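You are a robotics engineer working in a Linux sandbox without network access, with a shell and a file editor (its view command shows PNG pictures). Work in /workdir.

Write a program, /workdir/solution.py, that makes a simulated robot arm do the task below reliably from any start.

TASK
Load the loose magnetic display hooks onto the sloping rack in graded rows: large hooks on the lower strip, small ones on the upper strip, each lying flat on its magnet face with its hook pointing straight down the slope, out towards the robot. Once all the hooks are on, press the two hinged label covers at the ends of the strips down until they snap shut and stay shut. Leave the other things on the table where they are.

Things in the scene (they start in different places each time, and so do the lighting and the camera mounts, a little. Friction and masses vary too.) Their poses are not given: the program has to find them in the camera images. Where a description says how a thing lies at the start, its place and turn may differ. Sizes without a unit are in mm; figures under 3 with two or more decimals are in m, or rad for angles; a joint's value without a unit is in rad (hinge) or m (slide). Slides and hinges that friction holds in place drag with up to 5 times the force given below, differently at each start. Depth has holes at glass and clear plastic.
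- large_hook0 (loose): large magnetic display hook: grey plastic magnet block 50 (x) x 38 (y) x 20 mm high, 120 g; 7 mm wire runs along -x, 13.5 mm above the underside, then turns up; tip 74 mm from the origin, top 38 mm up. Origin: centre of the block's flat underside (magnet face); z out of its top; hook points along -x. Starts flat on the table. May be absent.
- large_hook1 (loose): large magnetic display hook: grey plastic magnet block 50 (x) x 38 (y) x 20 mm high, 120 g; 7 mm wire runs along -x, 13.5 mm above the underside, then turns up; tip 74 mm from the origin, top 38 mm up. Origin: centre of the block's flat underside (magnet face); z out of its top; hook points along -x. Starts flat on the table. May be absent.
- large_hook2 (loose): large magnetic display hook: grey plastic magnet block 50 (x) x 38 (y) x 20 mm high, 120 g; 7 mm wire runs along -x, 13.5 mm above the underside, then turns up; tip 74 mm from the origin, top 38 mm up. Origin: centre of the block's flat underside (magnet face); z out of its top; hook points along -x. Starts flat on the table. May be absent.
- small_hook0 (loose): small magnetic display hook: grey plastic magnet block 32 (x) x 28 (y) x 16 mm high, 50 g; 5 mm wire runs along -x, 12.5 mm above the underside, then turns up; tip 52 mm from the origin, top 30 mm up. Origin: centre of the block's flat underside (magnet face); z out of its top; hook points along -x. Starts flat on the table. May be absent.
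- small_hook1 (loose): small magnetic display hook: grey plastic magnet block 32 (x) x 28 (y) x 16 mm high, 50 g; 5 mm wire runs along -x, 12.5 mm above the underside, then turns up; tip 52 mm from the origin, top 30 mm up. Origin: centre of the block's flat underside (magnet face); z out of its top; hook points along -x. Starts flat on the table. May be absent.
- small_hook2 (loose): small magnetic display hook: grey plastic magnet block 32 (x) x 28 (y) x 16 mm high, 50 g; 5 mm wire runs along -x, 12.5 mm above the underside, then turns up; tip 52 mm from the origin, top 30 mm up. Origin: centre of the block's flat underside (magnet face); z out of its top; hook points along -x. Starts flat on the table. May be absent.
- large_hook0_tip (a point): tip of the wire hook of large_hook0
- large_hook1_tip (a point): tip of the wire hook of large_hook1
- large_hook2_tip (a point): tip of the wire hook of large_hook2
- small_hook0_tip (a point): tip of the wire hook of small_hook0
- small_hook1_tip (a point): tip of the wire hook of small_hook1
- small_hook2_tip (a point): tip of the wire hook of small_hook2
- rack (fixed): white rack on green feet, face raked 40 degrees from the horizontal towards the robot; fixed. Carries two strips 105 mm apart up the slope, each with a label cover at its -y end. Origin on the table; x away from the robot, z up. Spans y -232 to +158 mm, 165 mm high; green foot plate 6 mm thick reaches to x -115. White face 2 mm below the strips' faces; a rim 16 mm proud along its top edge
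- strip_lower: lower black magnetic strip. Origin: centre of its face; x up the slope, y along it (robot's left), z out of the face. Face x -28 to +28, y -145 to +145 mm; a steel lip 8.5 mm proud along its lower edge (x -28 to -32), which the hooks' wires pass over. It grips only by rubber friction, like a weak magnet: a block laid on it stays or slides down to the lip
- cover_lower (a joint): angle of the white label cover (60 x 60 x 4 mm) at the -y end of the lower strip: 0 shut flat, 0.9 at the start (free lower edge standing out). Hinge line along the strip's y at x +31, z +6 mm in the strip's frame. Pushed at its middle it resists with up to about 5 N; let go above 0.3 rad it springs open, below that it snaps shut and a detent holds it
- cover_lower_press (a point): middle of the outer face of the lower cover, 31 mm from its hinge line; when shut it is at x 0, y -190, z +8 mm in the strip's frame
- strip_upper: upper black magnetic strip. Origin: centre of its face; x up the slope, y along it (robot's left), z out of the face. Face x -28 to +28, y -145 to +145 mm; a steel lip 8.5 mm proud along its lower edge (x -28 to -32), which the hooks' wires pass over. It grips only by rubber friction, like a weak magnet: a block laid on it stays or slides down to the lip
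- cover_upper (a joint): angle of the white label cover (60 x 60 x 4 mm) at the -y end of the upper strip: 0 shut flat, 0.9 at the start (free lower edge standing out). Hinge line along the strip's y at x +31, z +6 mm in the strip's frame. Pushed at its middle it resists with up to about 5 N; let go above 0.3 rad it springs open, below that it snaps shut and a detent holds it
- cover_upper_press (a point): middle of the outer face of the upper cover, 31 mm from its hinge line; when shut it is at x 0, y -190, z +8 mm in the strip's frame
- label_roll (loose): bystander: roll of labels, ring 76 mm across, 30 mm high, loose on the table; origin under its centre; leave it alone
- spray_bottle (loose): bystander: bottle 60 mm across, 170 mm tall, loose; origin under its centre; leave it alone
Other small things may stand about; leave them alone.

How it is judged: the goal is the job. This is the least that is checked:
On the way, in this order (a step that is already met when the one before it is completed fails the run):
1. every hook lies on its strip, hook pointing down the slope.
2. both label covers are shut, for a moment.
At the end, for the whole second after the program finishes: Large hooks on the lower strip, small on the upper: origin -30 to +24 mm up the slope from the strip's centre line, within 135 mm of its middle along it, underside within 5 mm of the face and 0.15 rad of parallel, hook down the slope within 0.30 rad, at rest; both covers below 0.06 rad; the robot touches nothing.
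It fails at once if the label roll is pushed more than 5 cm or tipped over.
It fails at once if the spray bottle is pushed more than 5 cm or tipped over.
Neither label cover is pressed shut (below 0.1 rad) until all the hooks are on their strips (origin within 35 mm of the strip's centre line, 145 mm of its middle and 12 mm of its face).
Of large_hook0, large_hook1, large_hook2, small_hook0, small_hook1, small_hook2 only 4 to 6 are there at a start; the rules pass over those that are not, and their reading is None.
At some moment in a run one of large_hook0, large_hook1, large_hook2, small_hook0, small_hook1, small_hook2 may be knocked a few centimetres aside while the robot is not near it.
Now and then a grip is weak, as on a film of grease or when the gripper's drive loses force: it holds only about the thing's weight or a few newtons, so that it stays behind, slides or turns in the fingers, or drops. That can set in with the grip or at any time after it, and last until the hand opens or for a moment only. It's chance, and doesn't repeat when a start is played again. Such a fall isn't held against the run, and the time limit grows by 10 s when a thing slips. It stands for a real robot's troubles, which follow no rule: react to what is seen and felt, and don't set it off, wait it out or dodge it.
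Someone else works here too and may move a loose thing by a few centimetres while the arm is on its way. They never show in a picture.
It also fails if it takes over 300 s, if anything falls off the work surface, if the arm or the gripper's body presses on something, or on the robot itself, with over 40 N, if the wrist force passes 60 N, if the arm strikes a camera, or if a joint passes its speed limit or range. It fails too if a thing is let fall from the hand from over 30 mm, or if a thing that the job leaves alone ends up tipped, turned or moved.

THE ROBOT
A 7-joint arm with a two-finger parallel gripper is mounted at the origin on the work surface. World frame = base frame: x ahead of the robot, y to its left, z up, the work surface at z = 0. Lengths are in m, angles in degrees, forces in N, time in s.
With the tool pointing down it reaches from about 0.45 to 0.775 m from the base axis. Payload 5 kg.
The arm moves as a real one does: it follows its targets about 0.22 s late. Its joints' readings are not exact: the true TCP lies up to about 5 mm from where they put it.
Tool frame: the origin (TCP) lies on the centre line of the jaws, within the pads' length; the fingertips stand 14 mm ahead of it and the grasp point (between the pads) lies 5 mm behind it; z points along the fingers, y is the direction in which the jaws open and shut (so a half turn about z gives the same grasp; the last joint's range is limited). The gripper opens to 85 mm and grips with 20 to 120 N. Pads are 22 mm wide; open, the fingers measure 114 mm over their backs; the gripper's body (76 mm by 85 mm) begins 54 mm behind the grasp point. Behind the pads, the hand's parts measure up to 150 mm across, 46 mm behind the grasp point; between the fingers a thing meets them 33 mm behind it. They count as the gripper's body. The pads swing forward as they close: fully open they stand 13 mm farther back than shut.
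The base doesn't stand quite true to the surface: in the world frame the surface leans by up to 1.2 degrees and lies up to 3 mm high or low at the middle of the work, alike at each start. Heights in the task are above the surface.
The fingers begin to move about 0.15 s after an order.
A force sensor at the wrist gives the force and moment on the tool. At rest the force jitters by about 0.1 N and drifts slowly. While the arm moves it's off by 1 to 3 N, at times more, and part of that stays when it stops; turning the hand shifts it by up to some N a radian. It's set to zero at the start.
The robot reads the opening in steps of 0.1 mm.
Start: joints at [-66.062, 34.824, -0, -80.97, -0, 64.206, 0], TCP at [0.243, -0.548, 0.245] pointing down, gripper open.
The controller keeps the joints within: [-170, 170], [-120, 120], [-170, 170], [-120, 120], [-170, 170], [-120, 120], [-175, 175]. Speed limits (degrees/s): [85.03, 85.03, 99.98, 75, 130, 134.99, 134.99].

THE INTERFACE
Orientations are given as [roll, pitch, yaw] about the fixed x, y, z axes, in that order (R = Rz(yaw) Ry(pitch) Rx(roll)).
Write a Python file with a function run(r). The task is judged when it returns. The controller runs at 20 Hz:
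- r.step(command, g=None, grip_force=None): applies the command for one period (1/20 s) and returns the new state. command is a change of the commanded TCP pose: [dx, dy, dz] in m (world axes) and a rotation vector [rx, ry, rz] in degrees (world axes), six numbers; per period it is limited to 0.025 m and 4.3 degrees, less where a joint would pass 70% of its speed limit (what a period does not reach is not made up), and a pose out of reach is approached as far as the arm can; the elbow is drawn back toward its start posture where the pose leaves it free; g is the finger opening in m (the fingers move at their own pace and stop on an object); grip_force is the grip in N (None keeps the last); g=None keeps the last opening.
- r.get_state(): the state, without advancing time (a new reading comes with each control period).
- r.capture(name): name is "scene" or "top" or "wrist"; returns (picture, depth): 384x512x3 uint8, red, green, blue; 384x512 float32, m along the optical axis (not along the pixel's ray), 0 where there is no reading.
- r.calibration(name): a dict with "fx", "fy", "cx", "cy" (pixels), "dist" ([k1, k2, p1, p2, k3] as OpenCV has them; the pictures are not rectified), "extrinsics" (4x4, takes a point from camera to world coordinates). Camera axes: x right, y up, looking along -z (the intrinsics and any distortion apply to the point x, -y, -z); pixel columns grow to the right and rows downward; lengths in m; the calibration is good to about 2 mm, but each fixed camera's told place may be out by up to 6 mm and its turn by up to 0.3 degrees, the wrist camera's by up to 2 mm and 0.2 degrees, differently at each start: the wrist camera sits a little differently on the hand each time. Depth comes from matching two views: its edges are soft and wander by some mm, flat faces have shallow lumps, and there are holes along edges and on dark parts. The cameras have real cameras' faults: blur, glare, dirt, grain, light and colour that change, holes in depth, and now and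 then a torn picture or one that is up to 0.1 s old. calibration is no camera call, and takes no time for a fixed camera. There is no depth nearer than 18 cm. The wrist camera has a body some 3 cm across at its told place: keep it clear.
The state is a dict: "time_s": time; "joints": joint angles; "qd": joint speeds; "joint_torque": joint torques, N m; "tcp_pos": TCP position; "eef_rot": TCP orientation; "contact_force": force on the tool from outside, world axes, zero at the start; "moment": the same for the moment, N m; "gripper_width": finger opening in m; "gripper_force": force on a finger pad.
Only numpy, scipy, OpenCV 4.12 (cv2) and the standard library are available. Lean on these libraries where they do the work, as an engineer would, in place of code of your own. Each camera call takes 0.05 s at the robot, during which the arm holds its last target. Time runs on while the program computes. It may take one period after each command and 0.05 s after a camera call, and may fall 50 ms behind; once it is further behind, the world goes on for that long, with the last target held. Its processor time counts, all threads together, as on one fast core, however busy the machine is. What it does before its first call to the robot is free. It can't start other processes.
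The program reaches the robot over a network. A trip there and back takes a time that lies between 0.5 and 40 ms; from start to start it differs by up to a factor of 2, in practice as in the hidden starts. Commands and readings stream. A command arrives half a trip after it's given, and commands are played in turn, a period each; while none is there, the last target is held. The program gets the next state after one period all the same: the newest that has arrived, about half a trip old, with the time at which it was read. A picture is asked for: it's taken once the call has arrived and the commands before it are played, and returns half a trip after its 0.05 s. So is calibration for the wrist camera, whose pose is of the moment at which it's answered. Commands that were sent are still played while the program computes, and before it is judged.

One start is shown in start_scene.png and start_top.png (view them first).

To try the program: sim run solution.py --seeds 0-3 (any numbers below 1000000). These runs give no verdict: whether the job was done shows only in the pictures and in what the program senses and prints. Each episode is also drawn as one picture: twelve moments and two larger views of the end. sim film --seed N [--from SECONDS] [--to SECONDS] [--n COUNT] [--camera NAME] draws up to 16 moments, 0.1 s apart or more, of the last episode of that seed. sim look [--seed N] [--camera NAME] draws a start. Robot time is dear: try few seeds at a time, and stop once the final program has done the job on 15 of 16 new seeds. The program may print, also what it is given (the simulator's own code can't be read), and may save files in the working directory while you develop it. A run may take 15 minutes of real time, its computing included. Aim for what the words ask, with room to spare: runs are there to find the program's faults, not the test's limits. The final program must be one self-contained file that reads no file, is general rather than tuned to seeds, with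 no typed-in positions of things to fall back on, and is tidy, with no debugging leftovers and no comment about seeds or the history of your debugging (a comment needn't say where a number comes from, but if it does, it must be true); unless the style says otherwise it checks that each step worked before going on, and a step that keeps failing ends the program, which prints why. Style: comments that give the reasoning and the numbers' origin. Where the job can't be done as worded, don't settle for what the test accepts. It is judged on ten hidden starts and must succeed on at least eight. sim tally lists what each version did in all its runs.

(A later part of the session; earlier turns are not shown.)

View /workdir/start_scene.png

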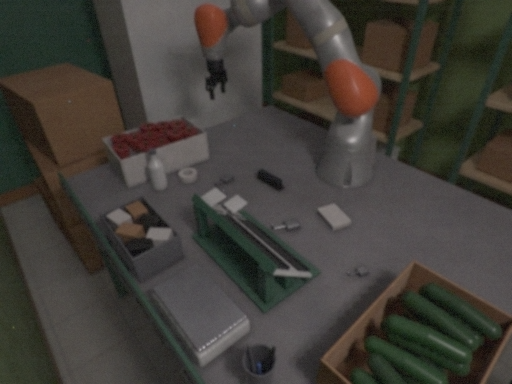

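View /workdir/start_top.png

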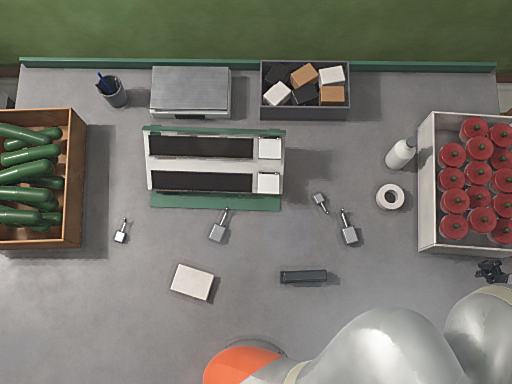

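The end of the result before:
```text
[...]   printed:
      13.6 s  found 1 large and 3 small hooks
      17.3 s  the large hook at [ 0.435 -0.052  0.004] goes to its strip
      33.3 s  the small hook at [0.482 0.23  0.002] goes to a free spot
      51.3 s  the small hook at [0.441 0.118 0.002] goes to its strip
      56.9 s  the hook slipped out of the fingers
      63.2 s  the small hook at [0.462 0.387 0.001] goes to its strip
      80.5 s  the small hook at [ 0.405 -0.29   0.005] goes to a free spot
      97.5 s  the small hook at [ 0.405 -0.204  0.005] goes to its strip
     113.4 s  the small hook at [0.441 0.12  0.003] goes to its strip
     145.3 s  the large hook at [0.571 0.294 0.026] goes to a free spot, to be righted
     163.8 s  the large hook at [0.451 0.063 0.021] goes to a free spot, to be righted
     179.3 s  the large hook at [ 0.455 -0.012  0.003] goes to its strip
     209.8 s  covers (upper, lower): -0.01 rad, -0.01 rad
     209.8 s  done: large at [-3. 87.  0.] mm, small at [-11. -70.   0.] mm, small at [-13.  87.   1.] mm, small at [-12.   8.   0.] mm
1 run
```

```bash
cd /workdir && md5sum solution.py && wc -l solution.py && sim run solution.py --seeds 300-307 | grep -v drawn
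```

```bash
cd /workdir && cat solution.py | head -720
```

```text
e6ce5f58a1255a33dd5a001052d8b6b1  solution.py
1425 solution.py
seed 300: ran (178.9 s, 7.75 s of it while the program computed)
  peaks (forces smoothed over 0.04 s; joint_speed as a share of its limit): {'wrist_N': 26.2, 'joint_speed': 0.48}; upsets: ['large_hook1 was moved 15 mm at 44.5 s']
  printed:
      12.7 s  found 2 large and 3 small hooks
      15.2 s  the large hook at [0.521 0.421 0.002] goes to a free spot
      30.0 s  the large hook at [0.508 0.328 0.002] goes to its strip
      46.8 s  the large hook at [ 0.366 -0.397  0.006] goes to its strip
      63.9 s  the small hook at [0.43  0.02  0.003] goes to its strip
      81.3 s  the small hook at [0.464 0.127 0.003] goes to its strip
      98.3 s  the small hook at [ 0.419 -0.194  0.005] goes to a free spot
     115.9 s  the small hook at [ 0.419 -0.111  0.004] goes to its strip
     121.6 s  the hook slipped out of the fingers
     127.8 s  the small hook at [ 0.419 -0.112  0.004] goes to its strip
     177.0 s  covers (upper, lower): -0.00 rad, -0.00 rad
     177.0 s  done: large at [-4. 85.  0.] mm, large at [-1.  6.  0.] mm, small at [-13.  86.   1.] mm, small at [-12.   7.   0.] mm, small at [-10. -72.   1.] mm
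seed 301: ran (186.91 s, 8.33 s of it while the program computed)
  peaks (forces smoothed over 0.04 s; joint_speed as a share of its limit): {'wrist_N': 24.35, 'joint_speed': 0.52}; upsets: ['large_hook0 was moved 23 mm at 14.5 s']
  printed:
      13.3 s  found 3 large and 2 small hooks
      15.8 s  the large hook at [0.404 0.293 0.002] goes to its strip
      34.2 s  the large hook at [0.427 0.065 0.003] goes to a free spot
      49.1 s  the large hook at [ 0.43  -0.022  0.004] goes to its strip
      66.2 s  the large hook at [ 0.361 -0.385  0.006] goes to a free spot
      80.6 s  the large hook at [ 0.388 -0.281  0.005] goes to its strip
      97.5 s  the small hook at [ 0.47  -0.146  0.005] goes to its strip
     116.4 s  the small hook at [0.484 0.443 0.002] goes to a free spot
     134.1 s  the small hook at [0.488 0.358 0.003] goes to its strip
     184.7 s  covers (upper, lower): -0.01 rad, -0.02 rad
     184.7 s  done: large at [ -0. -70.   0.] mm, large at [-1.  9.  0.] mm, large at [-2. 87.  0.] mm, small at [-12.  88.   0.] mm, small at [-12.   9.   0.] mm
seed 302: ran (136.05 s, 6.27 s of it while the program computed)
  peaks (forces smoothed over 0.04 s; joint_speed as a share of its limit): {'wrist_N': 24.32, 'joint_speed': 0.54}; upsets: ['large_hook0 was moved 35 mm at 22.7 s']
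  printed:
      13.2 s  found 3 large and 3 small hooks
      15.7 s  the large hook at [0.387 0.275 0.002] goes to its strip
      33.4 s  the large hook at [0.611 0.32  0.004] goes to its strip
      50.6 s  the large hook at [ 0.416 -0.158  0.005] goes to its strip
      67.5 s  the small hook at [ 0.429 -0.005  0.004] goes to its strip
      83.5 s  the small hook at [0.492 0.307 0.003] goes to its strip
     102.6 s  the small hook at [ 0.372 -0.366  0.006] goes to its strip
     134.0 s  covers (upper, lower): -0.00 rad, -0.00 rad
     134.0 s  done: large at [-3. 87.  0.] mm, large at [-2.  7.  1.] mm, large at [ -1. -70.   0.] mm, small at [-12.   7.   0.] mm, small at [-10. -71.   1.] mm, small at [-13.  86.   0.] mm
seed 303: ran (164.99 s, 7.33 s of it while the program computed)
  peaks (forces smoothed over 0.04 s; joint_speed as a share of its limit): {'wrist_N': 22.55, 'joint_speed': 0.48}; upsets: ['small_hook1 knocked at 58.9 s']
  printed:
      13.1 s  found 2 large and 3 small hooks
      15.6 s  the large hook at [0.374 0.258 0.001] goes to its strip
      33.6 s  the large hook at [ 0.429 -0.076  0.003] goes to its strip
      50.8 s  the small hook at [0.442 0.151 0.002] goes to its strip
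      69.8 s  the small hook at [0.514 0.408 0.002] goes to a free spot
      84.0 s  the small hook at [0.508 0.33  0.001] goes to its strip
      88.4 s  the hook slipped out of the fingers
      96.1 s  the small hook at [ 0.321 -0.353  0.005] goes to its strip
     114.7 s  the small hook at [0.508 0.33  0.001] goes to its strip
     163.0 s  covers (upper, lower): -0.01 rad, 0.01 rad
     163.0 s  done: large at [-2.  7.  1.] mm, large at [-3. 85.  0.] mm, small at [-12.  85.   1.] mm, small at [-11. -71.   0.] mm, small at [-12.   6.   0.] mm
seed 304: ran (132.82 s, 7.22 s of it while the program computed)
  peaks (forces smoothed over 0.04 s; joint_speed as a share of its limit): {'wrist_N': 23.04, 'joint_speed': 0.47}
  printed:
      13.6 s  found 2 large and 2 small hooks
      16.1 s  the large hook at [0.379 0.43  0.   ] goes to a free spot
      30.1 s  the large hook at [ 0.321  0.323 -0.001] goes to its strip
      47.0 s  the large hook at [ 0.413 -0.284  0.003] goes to its strip
      64.3 s  the small hook at [0.445 0.108 0.001] goes to its strip
      79.4 s  the small hook at [0.459 0.289 0.   ] goes to its strip
      99.9 s  the small hook at [ 0.314 -0.013  0.004] is no longer there
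     130.9 s  covers (upper, lower): -0.01 rad, -0.00 rad
     130.9 s  done: large at [-3.  9.  1.] mm, large at [-2. 88.  0.] mm, small at [-13.  87.   1.] mm, small at [-11.   9.   1.] mm
seed 305: ran (187.09 s, 6.76 s of it while the program computed)
  peaks (forces smoothed over 0.04 s; joint_speed as a share of its limit): {'wrist_N': 29.73, 'joint_speed': 0.48}; upsets: ['large_hook0 was moved 32 mm at 14.9 s', 'large_hook1 knocked at 19.4 s']
  printed:
      13.6 s  found 3 large and 3 small hooks
      16.0 s  the large hook at [0.421 0.076 0.003] goes to its strip
      33.2 s  the large hook at [ 0.394 -0.185  0.005] goes to a free spot
      49.9 s  the large hook at [ 0.429 -0.062  0.004] goes to its strip
      68.4 s  the large hook at [ 0.363 -0.272  0.005] goes to a free spot
      84.6 s  the large hook at [ 0.402 -0.153  0.004] goes to its strip
     101.8 s  the small hook at [0.447 0.292 0.002] goes to its strip
     120.0 s  the small hook at [0.448 0.14  0.002] goes to its strip
     136.1 s  the small hook at [0.433 0.367 0.002] goes to a free spot
     144.2 s  the hook has slid 4 mm and turned 0 degrees in the fingers
     153.9 s  the small hook at [0.449 0.286 0.002] goes to its strip
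     185.1 s  covers (upper, lower): -0.01 rad, -0.00 rad
     185.1 s  done: large at [ -0. -72.   1.] mm, large at [-2. 85.  0.] mm, large at [-3.  7.  1.] mm, small at [-13.  86.   0.] mm, small at [-12.   7.   0.] mm, small at [-11. -70.   1.] mm
seed 306: ran (117.17 s, 6.08 s of it while the program computed)
  peaks (forces smoothed over 0.04 s; joint_speed as a share of its limit): {'wrist_N': 26.53, 'joint_speed': 0.53}; upsets: ['large_hook1 was moved 31 mm at 20.4 s']
  printed:
      13.0 s  found 2 large and 2 small hooks
      15.6 s  the large hook at [0.481 0.322 0.001] goes to its strip
      31.7 s  the large hook at [ 0.415 -0.008  0.003] goes to its strip
      48.6 s  the small hook at [0.433 0.2   0.002] goes to its strip
      66.1 s  the small hook at [ 0.423 -0.222  0.004] goes to its strip
     115.1 s  covers (upper, lower): -0.01 rad, -0.01 rad
     115.1 s  done: large at [-2.  4.  1.] mm, large at [-3. 86.  1.] mm, small at [-12.   8.   1.] mm, small at [-13.  87.   1.] mm
seed 307: ran (195.49 s, 6.72 s of it while the program computed)
  peaks (forces smoothed over 0.04 s; joint_speed as a share of its limit): {'wrist_N': 21.53, 'joint_speed': 0.47}
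  printed:
      13.7 s  found 3 large and 3 small hooks
      17.4 s  the large hook at [0.454 0.035 0.002] goes to its strip
      35.7 s  the large hook at [ 0.476 -0.153  0.003] goes to its strip
      54.0 s  the large hook at [ 0.379 -0.258  0.004] goes to a free spot
      58.6 s  the hook slipped out of the fingers
      66.0 s  the small hook at [0.383 0.267 0.   ] goes to its strip
      71.2 s  the hook slipped out of the fingers
      77.7 s  the small hook at [ 0.361  0.338 -0.001] goes to its strip
      94.1 s  the small hook at [0.448 0.459 0.   ] goes to a free spot
     108.8 s  the small hook at [ 0.433  0.384 -0.   ] goes to its strip
     126.2 s  the large hook at [ 0.377 -0.266  0.004] goes to a free spot
     144.0 s  the large hook at [ 0.423 -0.186  0.003] goes to its strip
     162.0 s  the small hook at [0.383 0.268 0.   ] goes to its strip
     193.4 s  covers (upper, lower): -0.01 rad, -0.00 rad
     193.4 s  done: large at [-1.  5.  0.] mm, large at [-2. 85.  0.] mm, large at [ -1. -72.   0.] mm, small at [-13.  86.   1.] mm, small at [-12.   6.   0.] mm, small at [-10. -72.   1.] mm
8 run
```

```text
"""Load the magnetic display hooks onto the sloping rack, then shut the label covers.

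The top camera gives the rack's rough place and the tall obstacles. All that has to be
exact is measured with the wrist camera, whose errors largely cancel with the arm's, and
the last millimetres to a surface are felt with the force sensor.

The lower strip is too near the base for the tool to stand square to it (the elbow would
have to bend past 120 degrees), so hooks are gripped with the tool leaning towards their
back. A hook that can't be gripped that way where it lies is first moved to a free spot.

Units: m, degrees, N, s. A frame is a 4x4 matrix. A pose is [x, y, z, yaw, pitch, roll] of
the TCP, with all angles zero when the tool points down and its x axis points ahead.
"""
from collections import deque
from dataclasses import dataclass
from itertools import product

import cv2
import numpy as np
from scipy import ndimage
from scipy.spatial.transform import Rotation

cv2.setNumThreads(1)
MM = 1e-3
PERIOD = 0.05
AXES = dict(zip("xyz", np.eye(3)))
UP = AXES["z"]

# Arm: the link lengths of a KUKA iiwa 14, which reproduce the given start pose.
SHOULDER_Z, UPPER_ARM, FOREARM, WRIST_TO_TCP = 0.36, 0.42, 0.40, 0.2854
MIN_WRIST_RADIUS = 0.414   # the elbow's 120 degree limit is met at 0.410 from the shoulder
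MAX_WRIST_REACH = 0.79     # 0.82 when stretched
MIN_WRIST_BEND = 8         # past straight the wrist flips and the elbow swings out
MAX_HAND_TURN = 160        # the last joint has 175, and leaning the tool uses some of that

# Gripper, from the task's description.
TIP_AHEAD, PAD_HALF, FINGER_THICKNESS, FULL_OPEN = 0.014, 0.011, 0.0145, 0.085
GRIP_FORCE = 25            # ample for 120 g
TIP_CLEARANCE = 0.003      # fingertip above a hook's underside; covers the camera's 2 mm

# Rack, from the task's description, in the frame of the lower strip.
RAKE = 40
STRIP_PITCH, STRIP_HALF_X, STRIP_HALF_Y = 0.105, 0.028, 0.145
LIP_X = -0.030
COVER_Y, HINGE_X, HINGE_Z, COVER_OPEN = -0.190, 0.031, 0.006, 0.9
# Places along a strip: 80 mm apart leaves room for a finger between two blocks, and the
# row is shifted a little to keep the hand's 150 mm width off the open covers.
SLOTS = (0.088, 0.008, -0.072)
LIP_GAP = 0.008            # a block is laid this far above the lip, so as not to land on it

RESTS = (0, 90, -90, 180)   # a hook's roll about its x axis: flat, on a side, on its back
# Template misfits: whole hooks mostly score under 0.1, other things 0.15 or more.
SURE, DOUBTFUL = 0.12, 0.22

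MAX_TURN = 14   # a hook that has turned more than this in the fingers is gripped afresh
MAX_MOVES, MAX_SETBACKS, MAX_DETOURS = 40, 8, 5


class Failure(Exception):
    """A step keeps failing; the program ends."""


class Setback(Exception):
    """One try went wrong; the program looks again and retries."""


# ---------------------------------------------------------------- geometry

def frame(pos=(0, 0, 0), **turn):
    """A shift, followed by turns about the frame's own axes, in the order given."""
    T = np.eye(4)
    T[:3, 3] = pos
    for axis, angle in turn.items():
        T[:3, :3] = T[:3, :3] @ cv2.Rodrigues(np.radians(angle) * AXES[axis])[0]
    return T


def frame_on(normal, pos, heading=(1.0, 0.0, 0.0)):
    """The frame at pos with z along normal and x as near to heading as it can be."""
    y = np.cross(normal, heading)
    y /= np.linalg.norm(y)
    T = np.eye(4)
    T[:3] = np.column_stack([np.cross(y, normal), y, normal, pos])
    return T


def apply(T, points):
    return points @ T[:3, :3].T + T[:3, 3]


def local(T, points):
    return (points - T[:3, 3]) @ T[:3, :3]


def shifted(T, offset):
    """The frame T moved by an offset in world axes."""
    return frame(offset) @ T


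def grid(xs, ys, zs):
    return np.stack(np.meshgrid(xs, ys, zs, indexing="ij"), -1).reshape(-1, 3).astype(float)


def wrap(angle):
    return (angle + 180) % 360 - 180


def angle_between(a, b):
    return np.degrees(np.arccos(np.clip(a @ b, -1, 1)))


def fit_plane(points, normal, centre, bands):
    """Refit a plane to the points within ever narrower bands; the normal points up."""
    for band in bands:
        near = points[np.abs((points - centre) @ normal) < band]
        if len(near) < 12:
            break
        centre = near.mean(0)
        normal = np.linalg.eigh(np.cov(near.T))[1][:, 0]
        normal = normal * np.sign(normal[2])
    return normal, centre


TOOL_DOWN = Rotation.from_euler("x", 180, degrees=True)


def rotations(poses):
    return Rotation.from_euler("ZYX", poses[..., 3:], degrees=True) * TOOL_DOWN


def wrist_of(T):
    return T[:3, 3] - WRIST_TO_TCP * T[:3, 2]


def azimuth(point):
    return np.degrees(np.arctan2(point[..., 1], point[..., 0]))


def pose_of(T):
    """The pose of a tool frame, its yaw unwrapped as the last joint would reach it."""
    angles = (Rotation.from_matrix(T[:3, :3]) * TOOL_DOWN).as_euler("ZYX", degrees=True)
    bearing = azimuth(wrist_of(T))
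    angles[0] = bearing + wrap(angles[0] - bearing)
    return np.r_[T[:3, 3], angles]


def frame_of(pose):
    T = frame(pose[:3])
    T[:3, :3] = rotations(pose).as_matrix()
    return T


def reachable(T):
    """Whether the arm gets there with its elbow upright and its wrist bent the usual way."""
    x, y, z = wrist = wrist_of(T)
    radius, rise = np.hypot(x, y), z - SHOULDER_Z
    turn = wrap(azimuth(T[:3, 0]) - azimuth(wrist))
    if radius < MIN_WRIST_RADIUS or np.hypot(radius, rise) > MAX_WRIST_REACH:
        return False
    outward = np.degrees(np.arctan2(T[:2, 2] @ wrist[:2] / radius, -T[2, 2]))
    bend = 180 - sum(shoulder_and_elbow(radius, rise)) - outward
    return abs(turn) < MAX_HAND_TURN and bend > MIN_WRIST_BEND


def shoulder_and_elbow(radius, rise):
    cos_elbow = (radius**2 + rise**2 - UPPER_ARM**2 - FOREARM**2) / (2 * UPPER_ARM * FOREARM)
    elbow = np.arccos(np.clip(cos_elbow, -1, 1))
    inside = np.arctan2(FOREARM * np.sin(elbow), UPPER_ARM + FOREARM * np.cos(elbow))
    return np.degrees(np.arctan2(radius, rise) - inside), np.degrees(elbow)


def arm_angles(poses):
    """Base, shoulder, elbow and hand angles with the elbow upright; used to time paths."""
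    wrist = poses[:, :3] - WRIST_TO_TCP * rotations(poses).apply(UP)
    shoulder, elbow = shoulder_and_elbow(np.hypot(wrist[:, 0], wrist[:, 1]),
                                         wrist[:, 2] - SHOULDER_Z)
    return np.column_stack([azimuth(wrist), shoulder, elbow, poses[:, 3] - azimuth(wrist)])


# ---------------------------------------------------------------- hooks

class Kind:
    """A size of hook. The bend's start was measured in depth pictures; the rest is given."""

    def __init__(self, name, block, wire, wire_z, bend, tip, top, strip_x, leans):
        self.name, self.strip_x, self.leans = name, strip_x, leans
        self.length, self.width, self.height = (size * MM for size in block)
        self.radius, self.wire_z = wire * MM / 2, wire_z * MM
        self.bend, self.tip, self.top = bend * MM, tip * MM, top * MM
        self.seat_x = self.length / 2 - STRIP_HALF_X   # the origin, resting against the lip
        straight = np.linspace(-self.length / 2 - 0.005, -self.bend, 8)
        self.wire = np.vstack([grid(straight, 0, self.wire_z),
                               [[-self.tip, 0, self.top - self.radius - 0.002]]])
        self.corners = grid([-self.length / 2, self.length / 2],
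                            [-self.width / 2, self.width / 2], [0, self.height])
        self.outline = np.vstack([self.corners[::2], self.wire - self.radius * UP])
        self.extremes = np.vstack([self.corners, self.wire[3], self.wire[-2:]])
        self.templates = {rest: Template(self, rest) for rest in RESTS}

    def lying(self, rest):
        """The hook's frame in that of its support, when it is rolled by `rest`."""
        # On its back it rests on its tip and on the block's rear edge.
        prop = np.degrees(np.arctan2(self.top - self.height, self.tip + self.length / 2))
        T = frame(y=prop * (rest == 180), x=rest) @ frame(-self.height / 2 * UP)
        return shifted(T, -apply(T, self.corners)[:, 2].min() * UP)


class Template:
    """What a depth picture shows of a hook that lies rolled by `rest` about its x axis.

    Its frame lies in the middle of the block's upper face. A ray through a solid point
    must end there; a ray through a free point, just beside the hook, must go on.
    """
    SHARES = np.array([0.3, 0.25, 0.3, 0.15])   # of the face, the wire and the space round each

    def __init__(self, kind, rest):
        across, down = (kind.height, kind.width) if rest % 180 else (kind.width, kind.height)
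        self.half = a, b = np.array([kind.length, across]) / 2
        self.down = down
        self.to_hook = frame(-down / 2 * UP, x=rest) @ frame(-kind.height / 2 * UP)
        edge = 0.003   # depth edges are soft by about this much
        face = grid(np.linspace(edge - a, a - edge, 6), np.linspace(edge - b, b - edge, 5), 0)
        ring = np.vstack([grid(np.linspace(-a, a, 6), [-b - edge, b + edge], 0),
                          grid([-a - edge, a + edge], np.array([-0.9, -0.6, 0.6, 0.9]) * b, 0),
                          grid(a + edge * np.arange(1, 4), 0, -0.004)])
        axis = apply(self.to_hook, kind.wire)
        beside = np.array([0, kind.radius + 0.005, 0])
        parts = [face, axis + 0.6 * kind.radius * UP, ring,
                 np.vstack([axis[1:-1] + beside, axis[1:-1] - beside])]
        self.points = np.vstack(parts).astype(np.float32)
        self.part = np.repeat(np.arange(4), [len(p) for p in parts])
        self.weights = (self.SHARES / np.bincount(self.part))[self.part]


# Leans: the angles to try between tool and block, best first. The upper strip is far enough
# away for the elbow, but some lean is needed there too, to keep the wrist bent.
LARGE = Kind("large", (50, 38, 20), 7, 13.5, 63, 74, 38, 0.0, (20, 16, 24, 28))
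SMALL = Kind("small", (32, 28, 16), 5, 12.5, 44, 52, 30, STRIP_PITCH, (15, 10, 20, 5))
KINDS = (LARGE, SMALL)


@dataclass(eq=False)
class Hook:
    kind: Kind
    T: np.ndarray
    rest: int
    misfit: float

    @property
    def pos(self):
        return self.T[:3, 3]

    def __str__(self):
        return f"{self.kind.name} hook at {np.round(self.pos, 3)}"


# ---------------------------------------------------------------- pictures

class Camera:
    """Takes rectified pictures."""

    def __init__(self, robot, name):
        self.robot, self.name = robot, name
        cal = robot.calibration(name)
        self.K = np.array([[cal["fx"], 0, cal["cx"]], [0, cal["fy"], cal["cy"]], [0, 0, 1]])
        self.maps = cv2.initUndistortRectifyMap(
            self.K, np.asarray(cal["dist"], float), None, self.K, (512, 384), cv2.CV_32FC1)
        rows, cols = np.mgrid[:384, :512]
        self.rays = np.dstack([(cols - cal["cx"]) / cal["fx"], (rows - cal["cy"]) / cal["fy"],
                               np.ones(rows.shape)]).astype(np.float32)

    def place(self):
        """The camera's frame, with z along its line of sight and y down the picture."""
        return np.asarray(self.robot.calibration(self.name)["extrinsics"]) @ frame(x=180)

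    def view(self, holding=False):
        """The median of three frames, which outvotes a torn or stale one."""
        frames = [self.robot.capture(self.name) for _ in range(3)]
        T = self.place()
        grey = median_of_three(*(cv2.cvtColor(rgb, cv2.COLOR_RGB2GRAY) for rgb, _ in frames))
        depth = cv2.medianBlur(median_of_three(*(depth for _, depth in frames)), 3)
        return View(self.K, self.rays, T, cv2.remap(grey, *self.maps, cv2.INTER_LINEAR),
                    cv2.remap(depth, *self.maps, cv2.INTER_NEAREST), holding)


def median_of_three(a, b, c):
    return np.maximum(np.minimum(a, b), np.minimum(np.maximum(a, b), c))


def disc(radius):
    return cv2.getStructuringElement(cv2.MORPH_ELLIPSE, (2 * radius + 1, 2 * radius + 1))


class View:
    IN_HAND = np.s_[180:, 90:350]   # the part of a wrist picture in which a held block shows

    def __init__(self, K, rays, T, grey, depth, holding):
        self.K, self.T, self.grey = K, T, grey
        self.hole, self.far = depth == 0, depth > 0.2
        # The fingers are too near to give depth, and the readings along their outline are
        # false: drop a border round every large hole.
        holes = cv2.morphologyEx(self.hole.astype(np.uint8), cv2.MORPH_OPEN, disc(6))
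        self.blind = cv2.dilate(holes, disc(3)) > 0
        if holding:
            self.blind[self.IN_HAND][30:] = True   # the wire would pass for an obstacle
        self.depth = np.where(self.blind, 0, depth)
        self.valid = self.depth > 0
        self.cloud = apply(T.astype(np.float32), rays * self.depth[..., None])

    def pixels(self, points):
        """Row, column and depth of world points."""
        p = local(self.T.astype(points.dtype), points)
        z = np.maximum(p[..., 2], 1e-3)
        return (p[..., 1] / z * self.K[1, 1] + self.K[1, 2],
                p[..., 0] / z * self.K[0, 0] + self.K[0, 2], z)

    def project(self, points):
        """The same, fit for indexing, and whether the points are in the picture."""
        row, col, z = self.pixels(points)
        row, col = (row + 0.5).astype(np.int32), (col + 0.5).astype(np.int32)
        inside = (col > 0) & (col < 512) & (row > 0) & (row < 384)
        return row * inside, col * inside, z, inside

    def sees_through(self, hook):
        """Whether the camera now sees past where the block or the wire was."""
        template = hook.kind.templates[hook.rest]
        points = apply(hook.T @ np.linalg.inv(template.to_hook), template.points)
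        row, col, z, inside = self.project(points)
        nearest = cv2.erode(self.depth, disc(4))   # two views may disagree by a few mm
        beyond = inside & (nearest[row, col] > z + 0.006)
        return beyond[template.part == 0].mean() > 0.18 or beyond[template.part == 1].mean() > 0.6

    def shows(self, points):
        row, col, _, inside = self.project(points)
        return inside & ~self.blind[row, col]

    def around(self, point, reach):
        """The measured points in the part of the picture within reach of a point."""
        row, col, z, _ = self.project(point)
        n = int(reach * self.K[0, 0] / z)
        window = np.s_[max(row - n, 0):row + n + 1, max(col - n, 0):col + n + 1]
        return self.cloud[window][self.valid[window]].astype(float)

    def misfits(self, template, points):
        """For each placed template point: 0 if the depth agrees, 1 if not, 0.5 if unknown."""
        row, col, z, inside = self.project(points)
        seen = self.depth[row, col]
        beyond = seen - z
        cost = np.where(template.part < 2, (np.abs(beyond) - 0.0015) / 0.005,
                        (0.004 - beyond) / 0.004)
        return np.where(inside & (seen > 0), np.clip(cost, 0, 1), 0.5)


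def placements(view, template, T, shifts, turns):
    """Slide and turn a template in the plane of T; for each turn, the best shift and misfit."""
< truncated lines 356-417 >
...imuth(axis))
        T = T @ frame(middle, z=turn)
    return T


def find_hooks(view, height_of):
    """The hooks in a view; `height_of` gives points' heights over the table or rack face."""
    height = height_of(view.cloud)
    raised = ((height > 0.0105) & (height < 0.06) & view.valid).astype(np.uint8)
    raised = cv2.morphologyEx(raised, cv2.MORPH_CLOSE, disc(1))
    inset = cv2.distanceTransform(raised, cv2.DIST_L2, 5)
    radius = inset * view.depth / view.K[0, 0]
    # A block is a raised patch 16 to 38 mm wide, or a bit wider where a side shows too.
    peaks = (inset >= cv2.dilate(inset, disc(4))) & (radius > 0.007) & (radius < 0.028)
    tried, found = [], []
    for point in view.cloud[peaks][np.argsort(-radius[peaks])].astype(float):
        if any(np.linalg.norm(point - other) < 0.014 for other in tried) or \
                any(np.linalg.norm(point - hook.pos) < 0.032 for hook in found):
            continue
        tried.append(point)
        patch = view.around(point, 0.012)
        patch = patch[np.linalg.norm(patch - point, axis=1) < 0.010]
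        normal, centre = fit_plane(patch, UP, point, (0.01, 0.002, 0.0015))
        if normal[2] < 0.4:
            continue
        # So small a patch may seem tilted by several degrees when it lies flat.
        support = (height_of(centre + MM * np.eye(3)) - height_of(centre)) / MM
        if angle_between(normal, support / np.linalg.norm(support)) < 7:
            normal = support / np.linalg.norm(support)
        best = min((hook for kind, rest in product(KINDS, RESTS)
                    if -0.005 < height_of(centre) - kind.templates[rest].down < 0.024
                    for hook in matches(view, kind, rest, frame_on(normal, centre))
                    if height_of(apply(hook.T, kind.extremes)).min() > -0.005),   # not sunk in
                   key=lambda hook: hook.misfit, default=None)
        if best is None:
            continue
        # A poorer match, such as a half hidden hook, counts only if it lies flat.
        flat = np.abs(height_of(apply(best.T, best.kind.outline[:4]))).max() < 0.004
        if best.misfit < (DOUBTFUL if flat and best.rest == 0 else SURE):
            found.append(best)
    return found


def slip_in_hand(view, fingers, kind, T):
    """How far the held hook has slipped from the frame T: (along, up, pitch) in that frame.

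    It is too near the camera to give depth, but the hole it leaves is a sharp silhouette.
    Between flat pads it can only slide in their plane and turn about the jaws' axis.
    """
    window = view.IN_HAND
    weights = ((view.hole.astype(np.float32) - view.far) * ~fingers)[window]
    middle = kind.height / 2 * UP
    corners = kind.corners - 0.0007 * np.sign(kind.corners - middle)   # its edges are rounded
    points = np.vstack([corners, [[-kind.length / 2, 0, kind.wire_z]], kind.wire[-2:]])

    def best(alongs, ups, pitches):
        slips = grid(alongs, ups, pitches)
        turns = Rotation.from_euler("y", slips[:, 2:], degrees=True).as_matrix()
        moved = (points - middle) @ turns.transpose(0, 2, 1) + middle
        moved[..., ::2] += slips[:, None, :2]
        row, col, z = view.pixels(apply(T, moved))
        pixels = np.round(8 * np.dstack([col - window[1].start, row - window[0].start]))
        # Gravity slides it down rather than along; the weights are in pixels of overlap.
        scores = -(np.abs(slips) / (0.001, 0.001, 1)) @ (120, 30, 8)
        for i, drawn in enumerate(pixels.astype(np.int32)):
            mask = np.zeros(weights.shape, np.uint8)
            cv2.fillConvexPoly(mask, cv2.convexHull(drawn[:8]), 1, shift=3)
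            thickness = round(2 * kind.radius * view.K[0, 0] / z[i, 9])
            cv2.polylines(mask, [drawn[8:]], False, 1, thickness, shift=3)
            scores[i] += cv2.mean(weights, mask)[0] * cv2.countNonZero(mask)
        return slips[scores.argmax()], scores.max()

    def search(pitches, closer):
        (along, up, pitch), _ = best(np.arange(-8, 9, 4) * MM, np.arange(-15, 4, 3) * MM, pitches)
        return best(along + np.arange(-2, 3) * MM, up + np.arange(-3, 4) * MM, pitch + closer)

    level, level_score = search(0, 0)
    turned, turned_score = search(np.arange(-72, 73, 8), np.arange(-6, 7, 2))
    # The outline changes little over some turns; noise alone wins by up to 180 pixels.
    return turned if turned_score > level_score + 200 and abs(turned[2]) > 6 else level


def rack_plane(points):
    """The largest plane that is raked like the rack's face and faces the robot."""
    def votes(yaw):
        normal = frame(z=yaw, y=-RAKE)[:3, 2]
        counts, edges = np.histogram(points @ normal, np.arange(-0.7, 0, 0.004))
        counts = np.convolve(counts, (1, 1, 1), "same")
        return counts.max(), yaw, edges[counts.argmax()] + 0.002

    _, yaw, offset = max(votes(yaw) for yaw in range(-40, 41, 2))
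    normal = frame(z=yaw, y=-RAKE)[:3, 2]
    return fit_plane(points, normal, normal * offset, (0.007, 0.005, 0.004))


def rough_rack(view, table):
    """A frame near the lower strip's, from the top camera."""
    points = view.cloud[view.valid][::2].astype(float)
    height = local(table, points)[:, 2]
    points = points[(height > 0.04) & (height < 0.16) & (np.abs(azimuth(points)) < 35)]
    normal, centre = rack_plane(points)
    T = frame_on(normal, centre, UP)
    p = local(T, points)
    # The face is the one long, dense run of points along y.
    counts, edges = np.histogram(p[np.abs(p[:, 2]) < 0.005, 1], np.arange(-0.6, 0.6, 0.01))
    runs, _ = ndimage.label(ndimage.uniform_filter1d(counts, 3) > 0.35 * counts.max())
    span = edges[:-1][runs == np.bincount(runs)[1:].argmax() + 1]
    if not 0.25 < np.ptp(span) < 0.5:
        raise Failure("the top camera does not show the rack")
    # The face ends at y +158; the lower strip was measured 55 mm above the table.
    x = (0.055 - local(table, centre)[2]) / T[2, 0]
    return T @ frame((x, span.max() - 0.158, 0))


def exact_rack(view, rough):
    """The lower strip's frame from a wrist view of the empty rack, or None."""
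    cloud = view.cloud[view.valid].astype(float)
    p = local(rough, cloud)
    cloud = cloud[(np.abs(p - (0.05, 0, 0)) < (0.12, 0.2, 0.04)).all(1)]
    if len(cloud) < 5000:
        return None
    normal, centre = rack_plane(cloud[::7])
    T = frame_on(normal, rough[:3, 3] + normal * ((centre - rough[:3, 3]) @ normal), UP)
    strips = (0, STRIP_PITCH)

    def grey(xs, ys):
        points = apply(T, grid(xs, ys, 0))
        row, col, _, _ = view.project(points)
        return np.log(view.grey[row, col][view.shows(points)] + 10.0)

    def contrast(light, dark):
        return light.mean() - dark.mean() if len(light) and len(dark) else 0.0

    # Up the slope: each strip's dark upper edge against the white face, and its raised lip.
    p = local(T, cloud)
    ridge = p[(np.abs(p[:, 1]) < 0.11) & (p[:, 2] > 0.006) & (p[:, 2] < 0.011), 0]
    along, band = np.linspace(-0.11, 0.11, 23), np.array([0.001, 0.002, 0.003, 0.004])
    shifts = np.arange(-0.025, 0.025, 0.0005)
    edge = [sum(contrast(grey(s + dx + STRIP_HALF_X + band, along),
                         grey(s + dx + STRIP_HALF_X - band, along)) for s in strips)
            for dx in shifts]
    dx = shifts[np.argmax(edge)]
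    lip = np.concatenate([ridge - s - dx - LIP_X for s in strips])
    lip = lip[np.abs(lip) < 0.008]
    if max(edge) < 0.4 or len(lip) < 100 or abs(np.median(lip)) > 0.004:
        return None
    T = T @ frame((dx + np.median(lip) / 2, 0, 0))

    # Along the strips: their dark ends against the white face.
    across = np.concatenate([s + np.linspace(-0.018, 0.02, 10) for s in strips])
    shifts = np.arange(-0.04, 0.04, 0.0005)
    ends = [sum(contrast(grey(across, dy + side * (STRIP_HALF_Y + band)),
                         grey(across, dy + side * (STRIP_HALF_Y - band))) for side in (-1, 1))
            for dy in shifts]
    if max(ends) < 0.4:
        return None
    T = T @ frame((0, shifts[np.argmax(ends)], 0))

    # The plane so far mixes the strips with the white face 2 mm below: refit to the strips.
    p = local(T, cloud)
    on_strip = (np.abs(p[:, 1]) < 0.135) & (np.abs(np.abs(p[:, 0] - STRIP_PITCH / 2)
                                                   - STRIP_PITCH / 2) < 0.02)
    normal, centre = fit_plane(cloud[on_strip], T[:3, 2], T[:3, 3], (0.004, 0.002))
    return frame_on(normal, T[:3, 3] + normal * ((centre - T[:3, 3]) @ normal), UP)


def cover_angle(view, strip):
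    """A cover's angle in rad, from the points over its middle; None if it is not seen."""
    p = local(strip @ frame((HINGE_X, COVER_Y, HINGE_Z)), view.cloud[view.valid])
    reach = np.hypot(p[:, 0], p[:, 2])
    angle = np.arctan2(p[:, 2] - 0.002, -p[:, 0])   # the outer face is 2 mm off the hinge
    on = (np.abs(p[:, 1]) < 0.02) & (reach > 0.03) & (reach < 0.052) & (np.abs(angle) < 1.3)
    return float(np.percentile(angle[on], 60)) if on.sum() > 60 else None


# ---------------------------------------------------------------- obstacles

def finger_points(opening):
    """The fingertips' footprint in the tool frame, 2 mm oversize."""
    ys = opening / 2 + np.linspace(0, FINGER_THICKNESS + 0.002, 7)
    return grid(np.linspace(-PAD_HALF - 0.002, PAD_HALF + 0.002, 9), np.r_[-ys, ys], TIP_AHEAD)


def hand_points(opening):
    """The underside of the links, the gripper's body, the wrist and the camera."""
    widest = 0.064 + 0.011 * opening / FULL_OPEN   # 150 mm across when open, less when shut
    links = opening / 2 + np.array([0.012, 0.022])
    turns = np.radians(np.arange(0, 360, 20))
    circle = np.column_stack([np.cos(turns), np.sin(turns), 0 * turns])
    return np.vstack([
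        grid([-0.01, 0.01], np.r_[-links, links], -0.022),
        grid([-0.015, 0, 0.015], np.linspace(-widest, widest, 11), -0.045),
        grid(np.linspace(-0.038, 0.038, 5), np.linspace(-0.043, 0.043, 6), -0.059),
        grid(np.linspace(0.04, 0.101, 5), [0.006, 0.021, 0.036], -0.11),
        0.055 * circle - 0.14 * UP, 0.075 * circle - 0.2 * UP])


class HeightMap:
    """The top of everything on the table, in 2 mm cells; all below it counts as solid."""
    CELL, CORNER, SHAPE = 0.002, np.array([0.0, -0.8]), (550, 800)

    def __init__(self, view, table):
        # The arm itself is in the top view; nothing else there is over 0.21 m high.
        height = local(table, view.cloud)[..., 2]
        arm = cv2.dilate(((height > 0.21) & view.valid).astype(np.uint8), disc(5)) > 0
        tall = view.cloud[view.valid & ~arm & (height > 0.05)]
        # The top camera's pixels are 3 mm wide and leave gaps between the cells.
        self.tall = cv2.morphologyEx(self.raster(tall), cv2.MORPH_CLOSE, disc(3))
        self.near = np.full(self.SHAPE, -1, np.float32)
        self.merge()

    def cells(self, points):
        index = ((points[..., :2] - self.CORNER) / self.CELL).astype(int)
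        return (np.clip(index[..., 0], 0, self.SHAPE[0] - 1),
                np.clip(index[..., 1], 0, self.SHAPE[1] - 1))

    def raster(self, points):
        top = np.full(self.SHAPE[0] * self.SHAPE[1], -1, np.float32)
        np.maximum.at(top, np.ravel_multi_index(self.cells(points), self.SHAPE), points[:, 2])
        return top.reshape(self.SHAPE)

    def update(self, view):
        """Take a wrist view in. Points on an edge may float behind it, so never raise a cell."""
        step = cv2.morphologyEx(view.depth, cv2.MORPH_GRADIENT, disc(1))
        smooth = self.raster(view.cloud[view.valid & (step < 0.007)])
        edges = self.raster(view.cloud[view.valid & (step >= 0.007) & (step < 0.02)])
        lower = (edges > -1) & ((edges < self.near) | (self.near == -1))
        self.near = np.where(smooth > -1, smooth, np.where(lower, edges, self.near))
        self.merge()

    def merge(self):
        # The top camera's heights may be a centimetre out, so it only adds what the wrist
        # camera has not seen or has seen much lower.
        self.fine = np.where(self.tall > self.near + 0.03, self.tall, self.near)
        self.padded = cv2.dilate(np.maximum(self.fine, 0), disc(5))

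    def intrusion(self, points, padded=True):
        """How deep the points are in the obstacles, which are 10 mm wider if padded."""
        heights = (self.padded if padded else self.fine)[self.cells(points)]
        return (heights - points[..., 2]).max(-1)


# ---------------------------------------------------------------- motion

class Arm:
    def __init__(self, robot):
        self.robot = robot
        self.state = robot.get_state()
        self.resync()
        self.opening = FULL_OPEN
        self.held_width = None

    @property
    def T(self):
        return frame_of(self.target)

    @property
    def force(self):
        return np.asarray(self.state["contact_force"])

    def measured(self):
        T = frame(self.state["tcp_pos"])
        T[:3, :3] = Rotation.from_euler("xyz", self.state["eef_rot"], degrees=True).as_matrix()
        return pose_of(T)

    def step(self, pose=None):
        command = np.zeros(6)
        if pose is not None:
            turn = (rotations(pose) * rotations(self.target).inv()).as_rotvec(degrees=True)
            command = np.r_[pose[:3] - self.target[:3], turn]
            self.target = pose
        self.trail.append(self.target[:3])
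        self.state = self.robot.step(command, g=self.opening, grip_force=GRIP_FORCE)

    def wait(self, seconds):
        for _ in range(round(seconds / PERIOD)):
            self.step()

    def timed(self, path, speed):
        """One pose per period along a path, with soft ends.

        Joints are kept to about half their limits, since the controller silently drops
        whatever would pass 70%. With the wrist nearly straight the elbow has to swing to
        turn the hand, which takes up to twice the joint speed.
        """
        path = np.vstack([self.target, path])
        angles = arm_angles(path)
        outward = -np.cos(np.radians(angles[:, 3])) * path[:, 4]
        bend = 180 - angles[:, 1] - angles[:, 2] - outward
        ease = np.clip(bend[1:, None] / 45, (0.5, 1, 1, 0.7), 1)
        times = np.column_stack([
            np.linalg.norm(np.diff(path[:, :3], axis=0), axis=1) / speed,
            np.linalg.norm(np.diff(path[:, 3:], axis=0) / (75, 35, 35), axis=1),
            np.abs(np.diff(angles, axis=0)) / ease / (42, 42, 37, 75)]).max(1)
        clock = np.r_[0, np.cumsum(times + 1e-9)]
        ramp = np.hanning(8 if speed > 0.05 else 4)
        pace = np.convolve(np.ones(int(clock[-1] / PERIOD) + 1), ramp[1:-1])
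        ticks = np.cumsum(pace) / pace.sum() * clock[-1]
        return np.column_stack([np.interp(ticks, clock, column) for column in path.T])

    def follow(self, path, speed, limit=12, settle=True):
        """Follow a path; stop and return False if something pushes back by more than limit.

        The sensor wanders by several N as the hand moves and turns, so the limit applies
```

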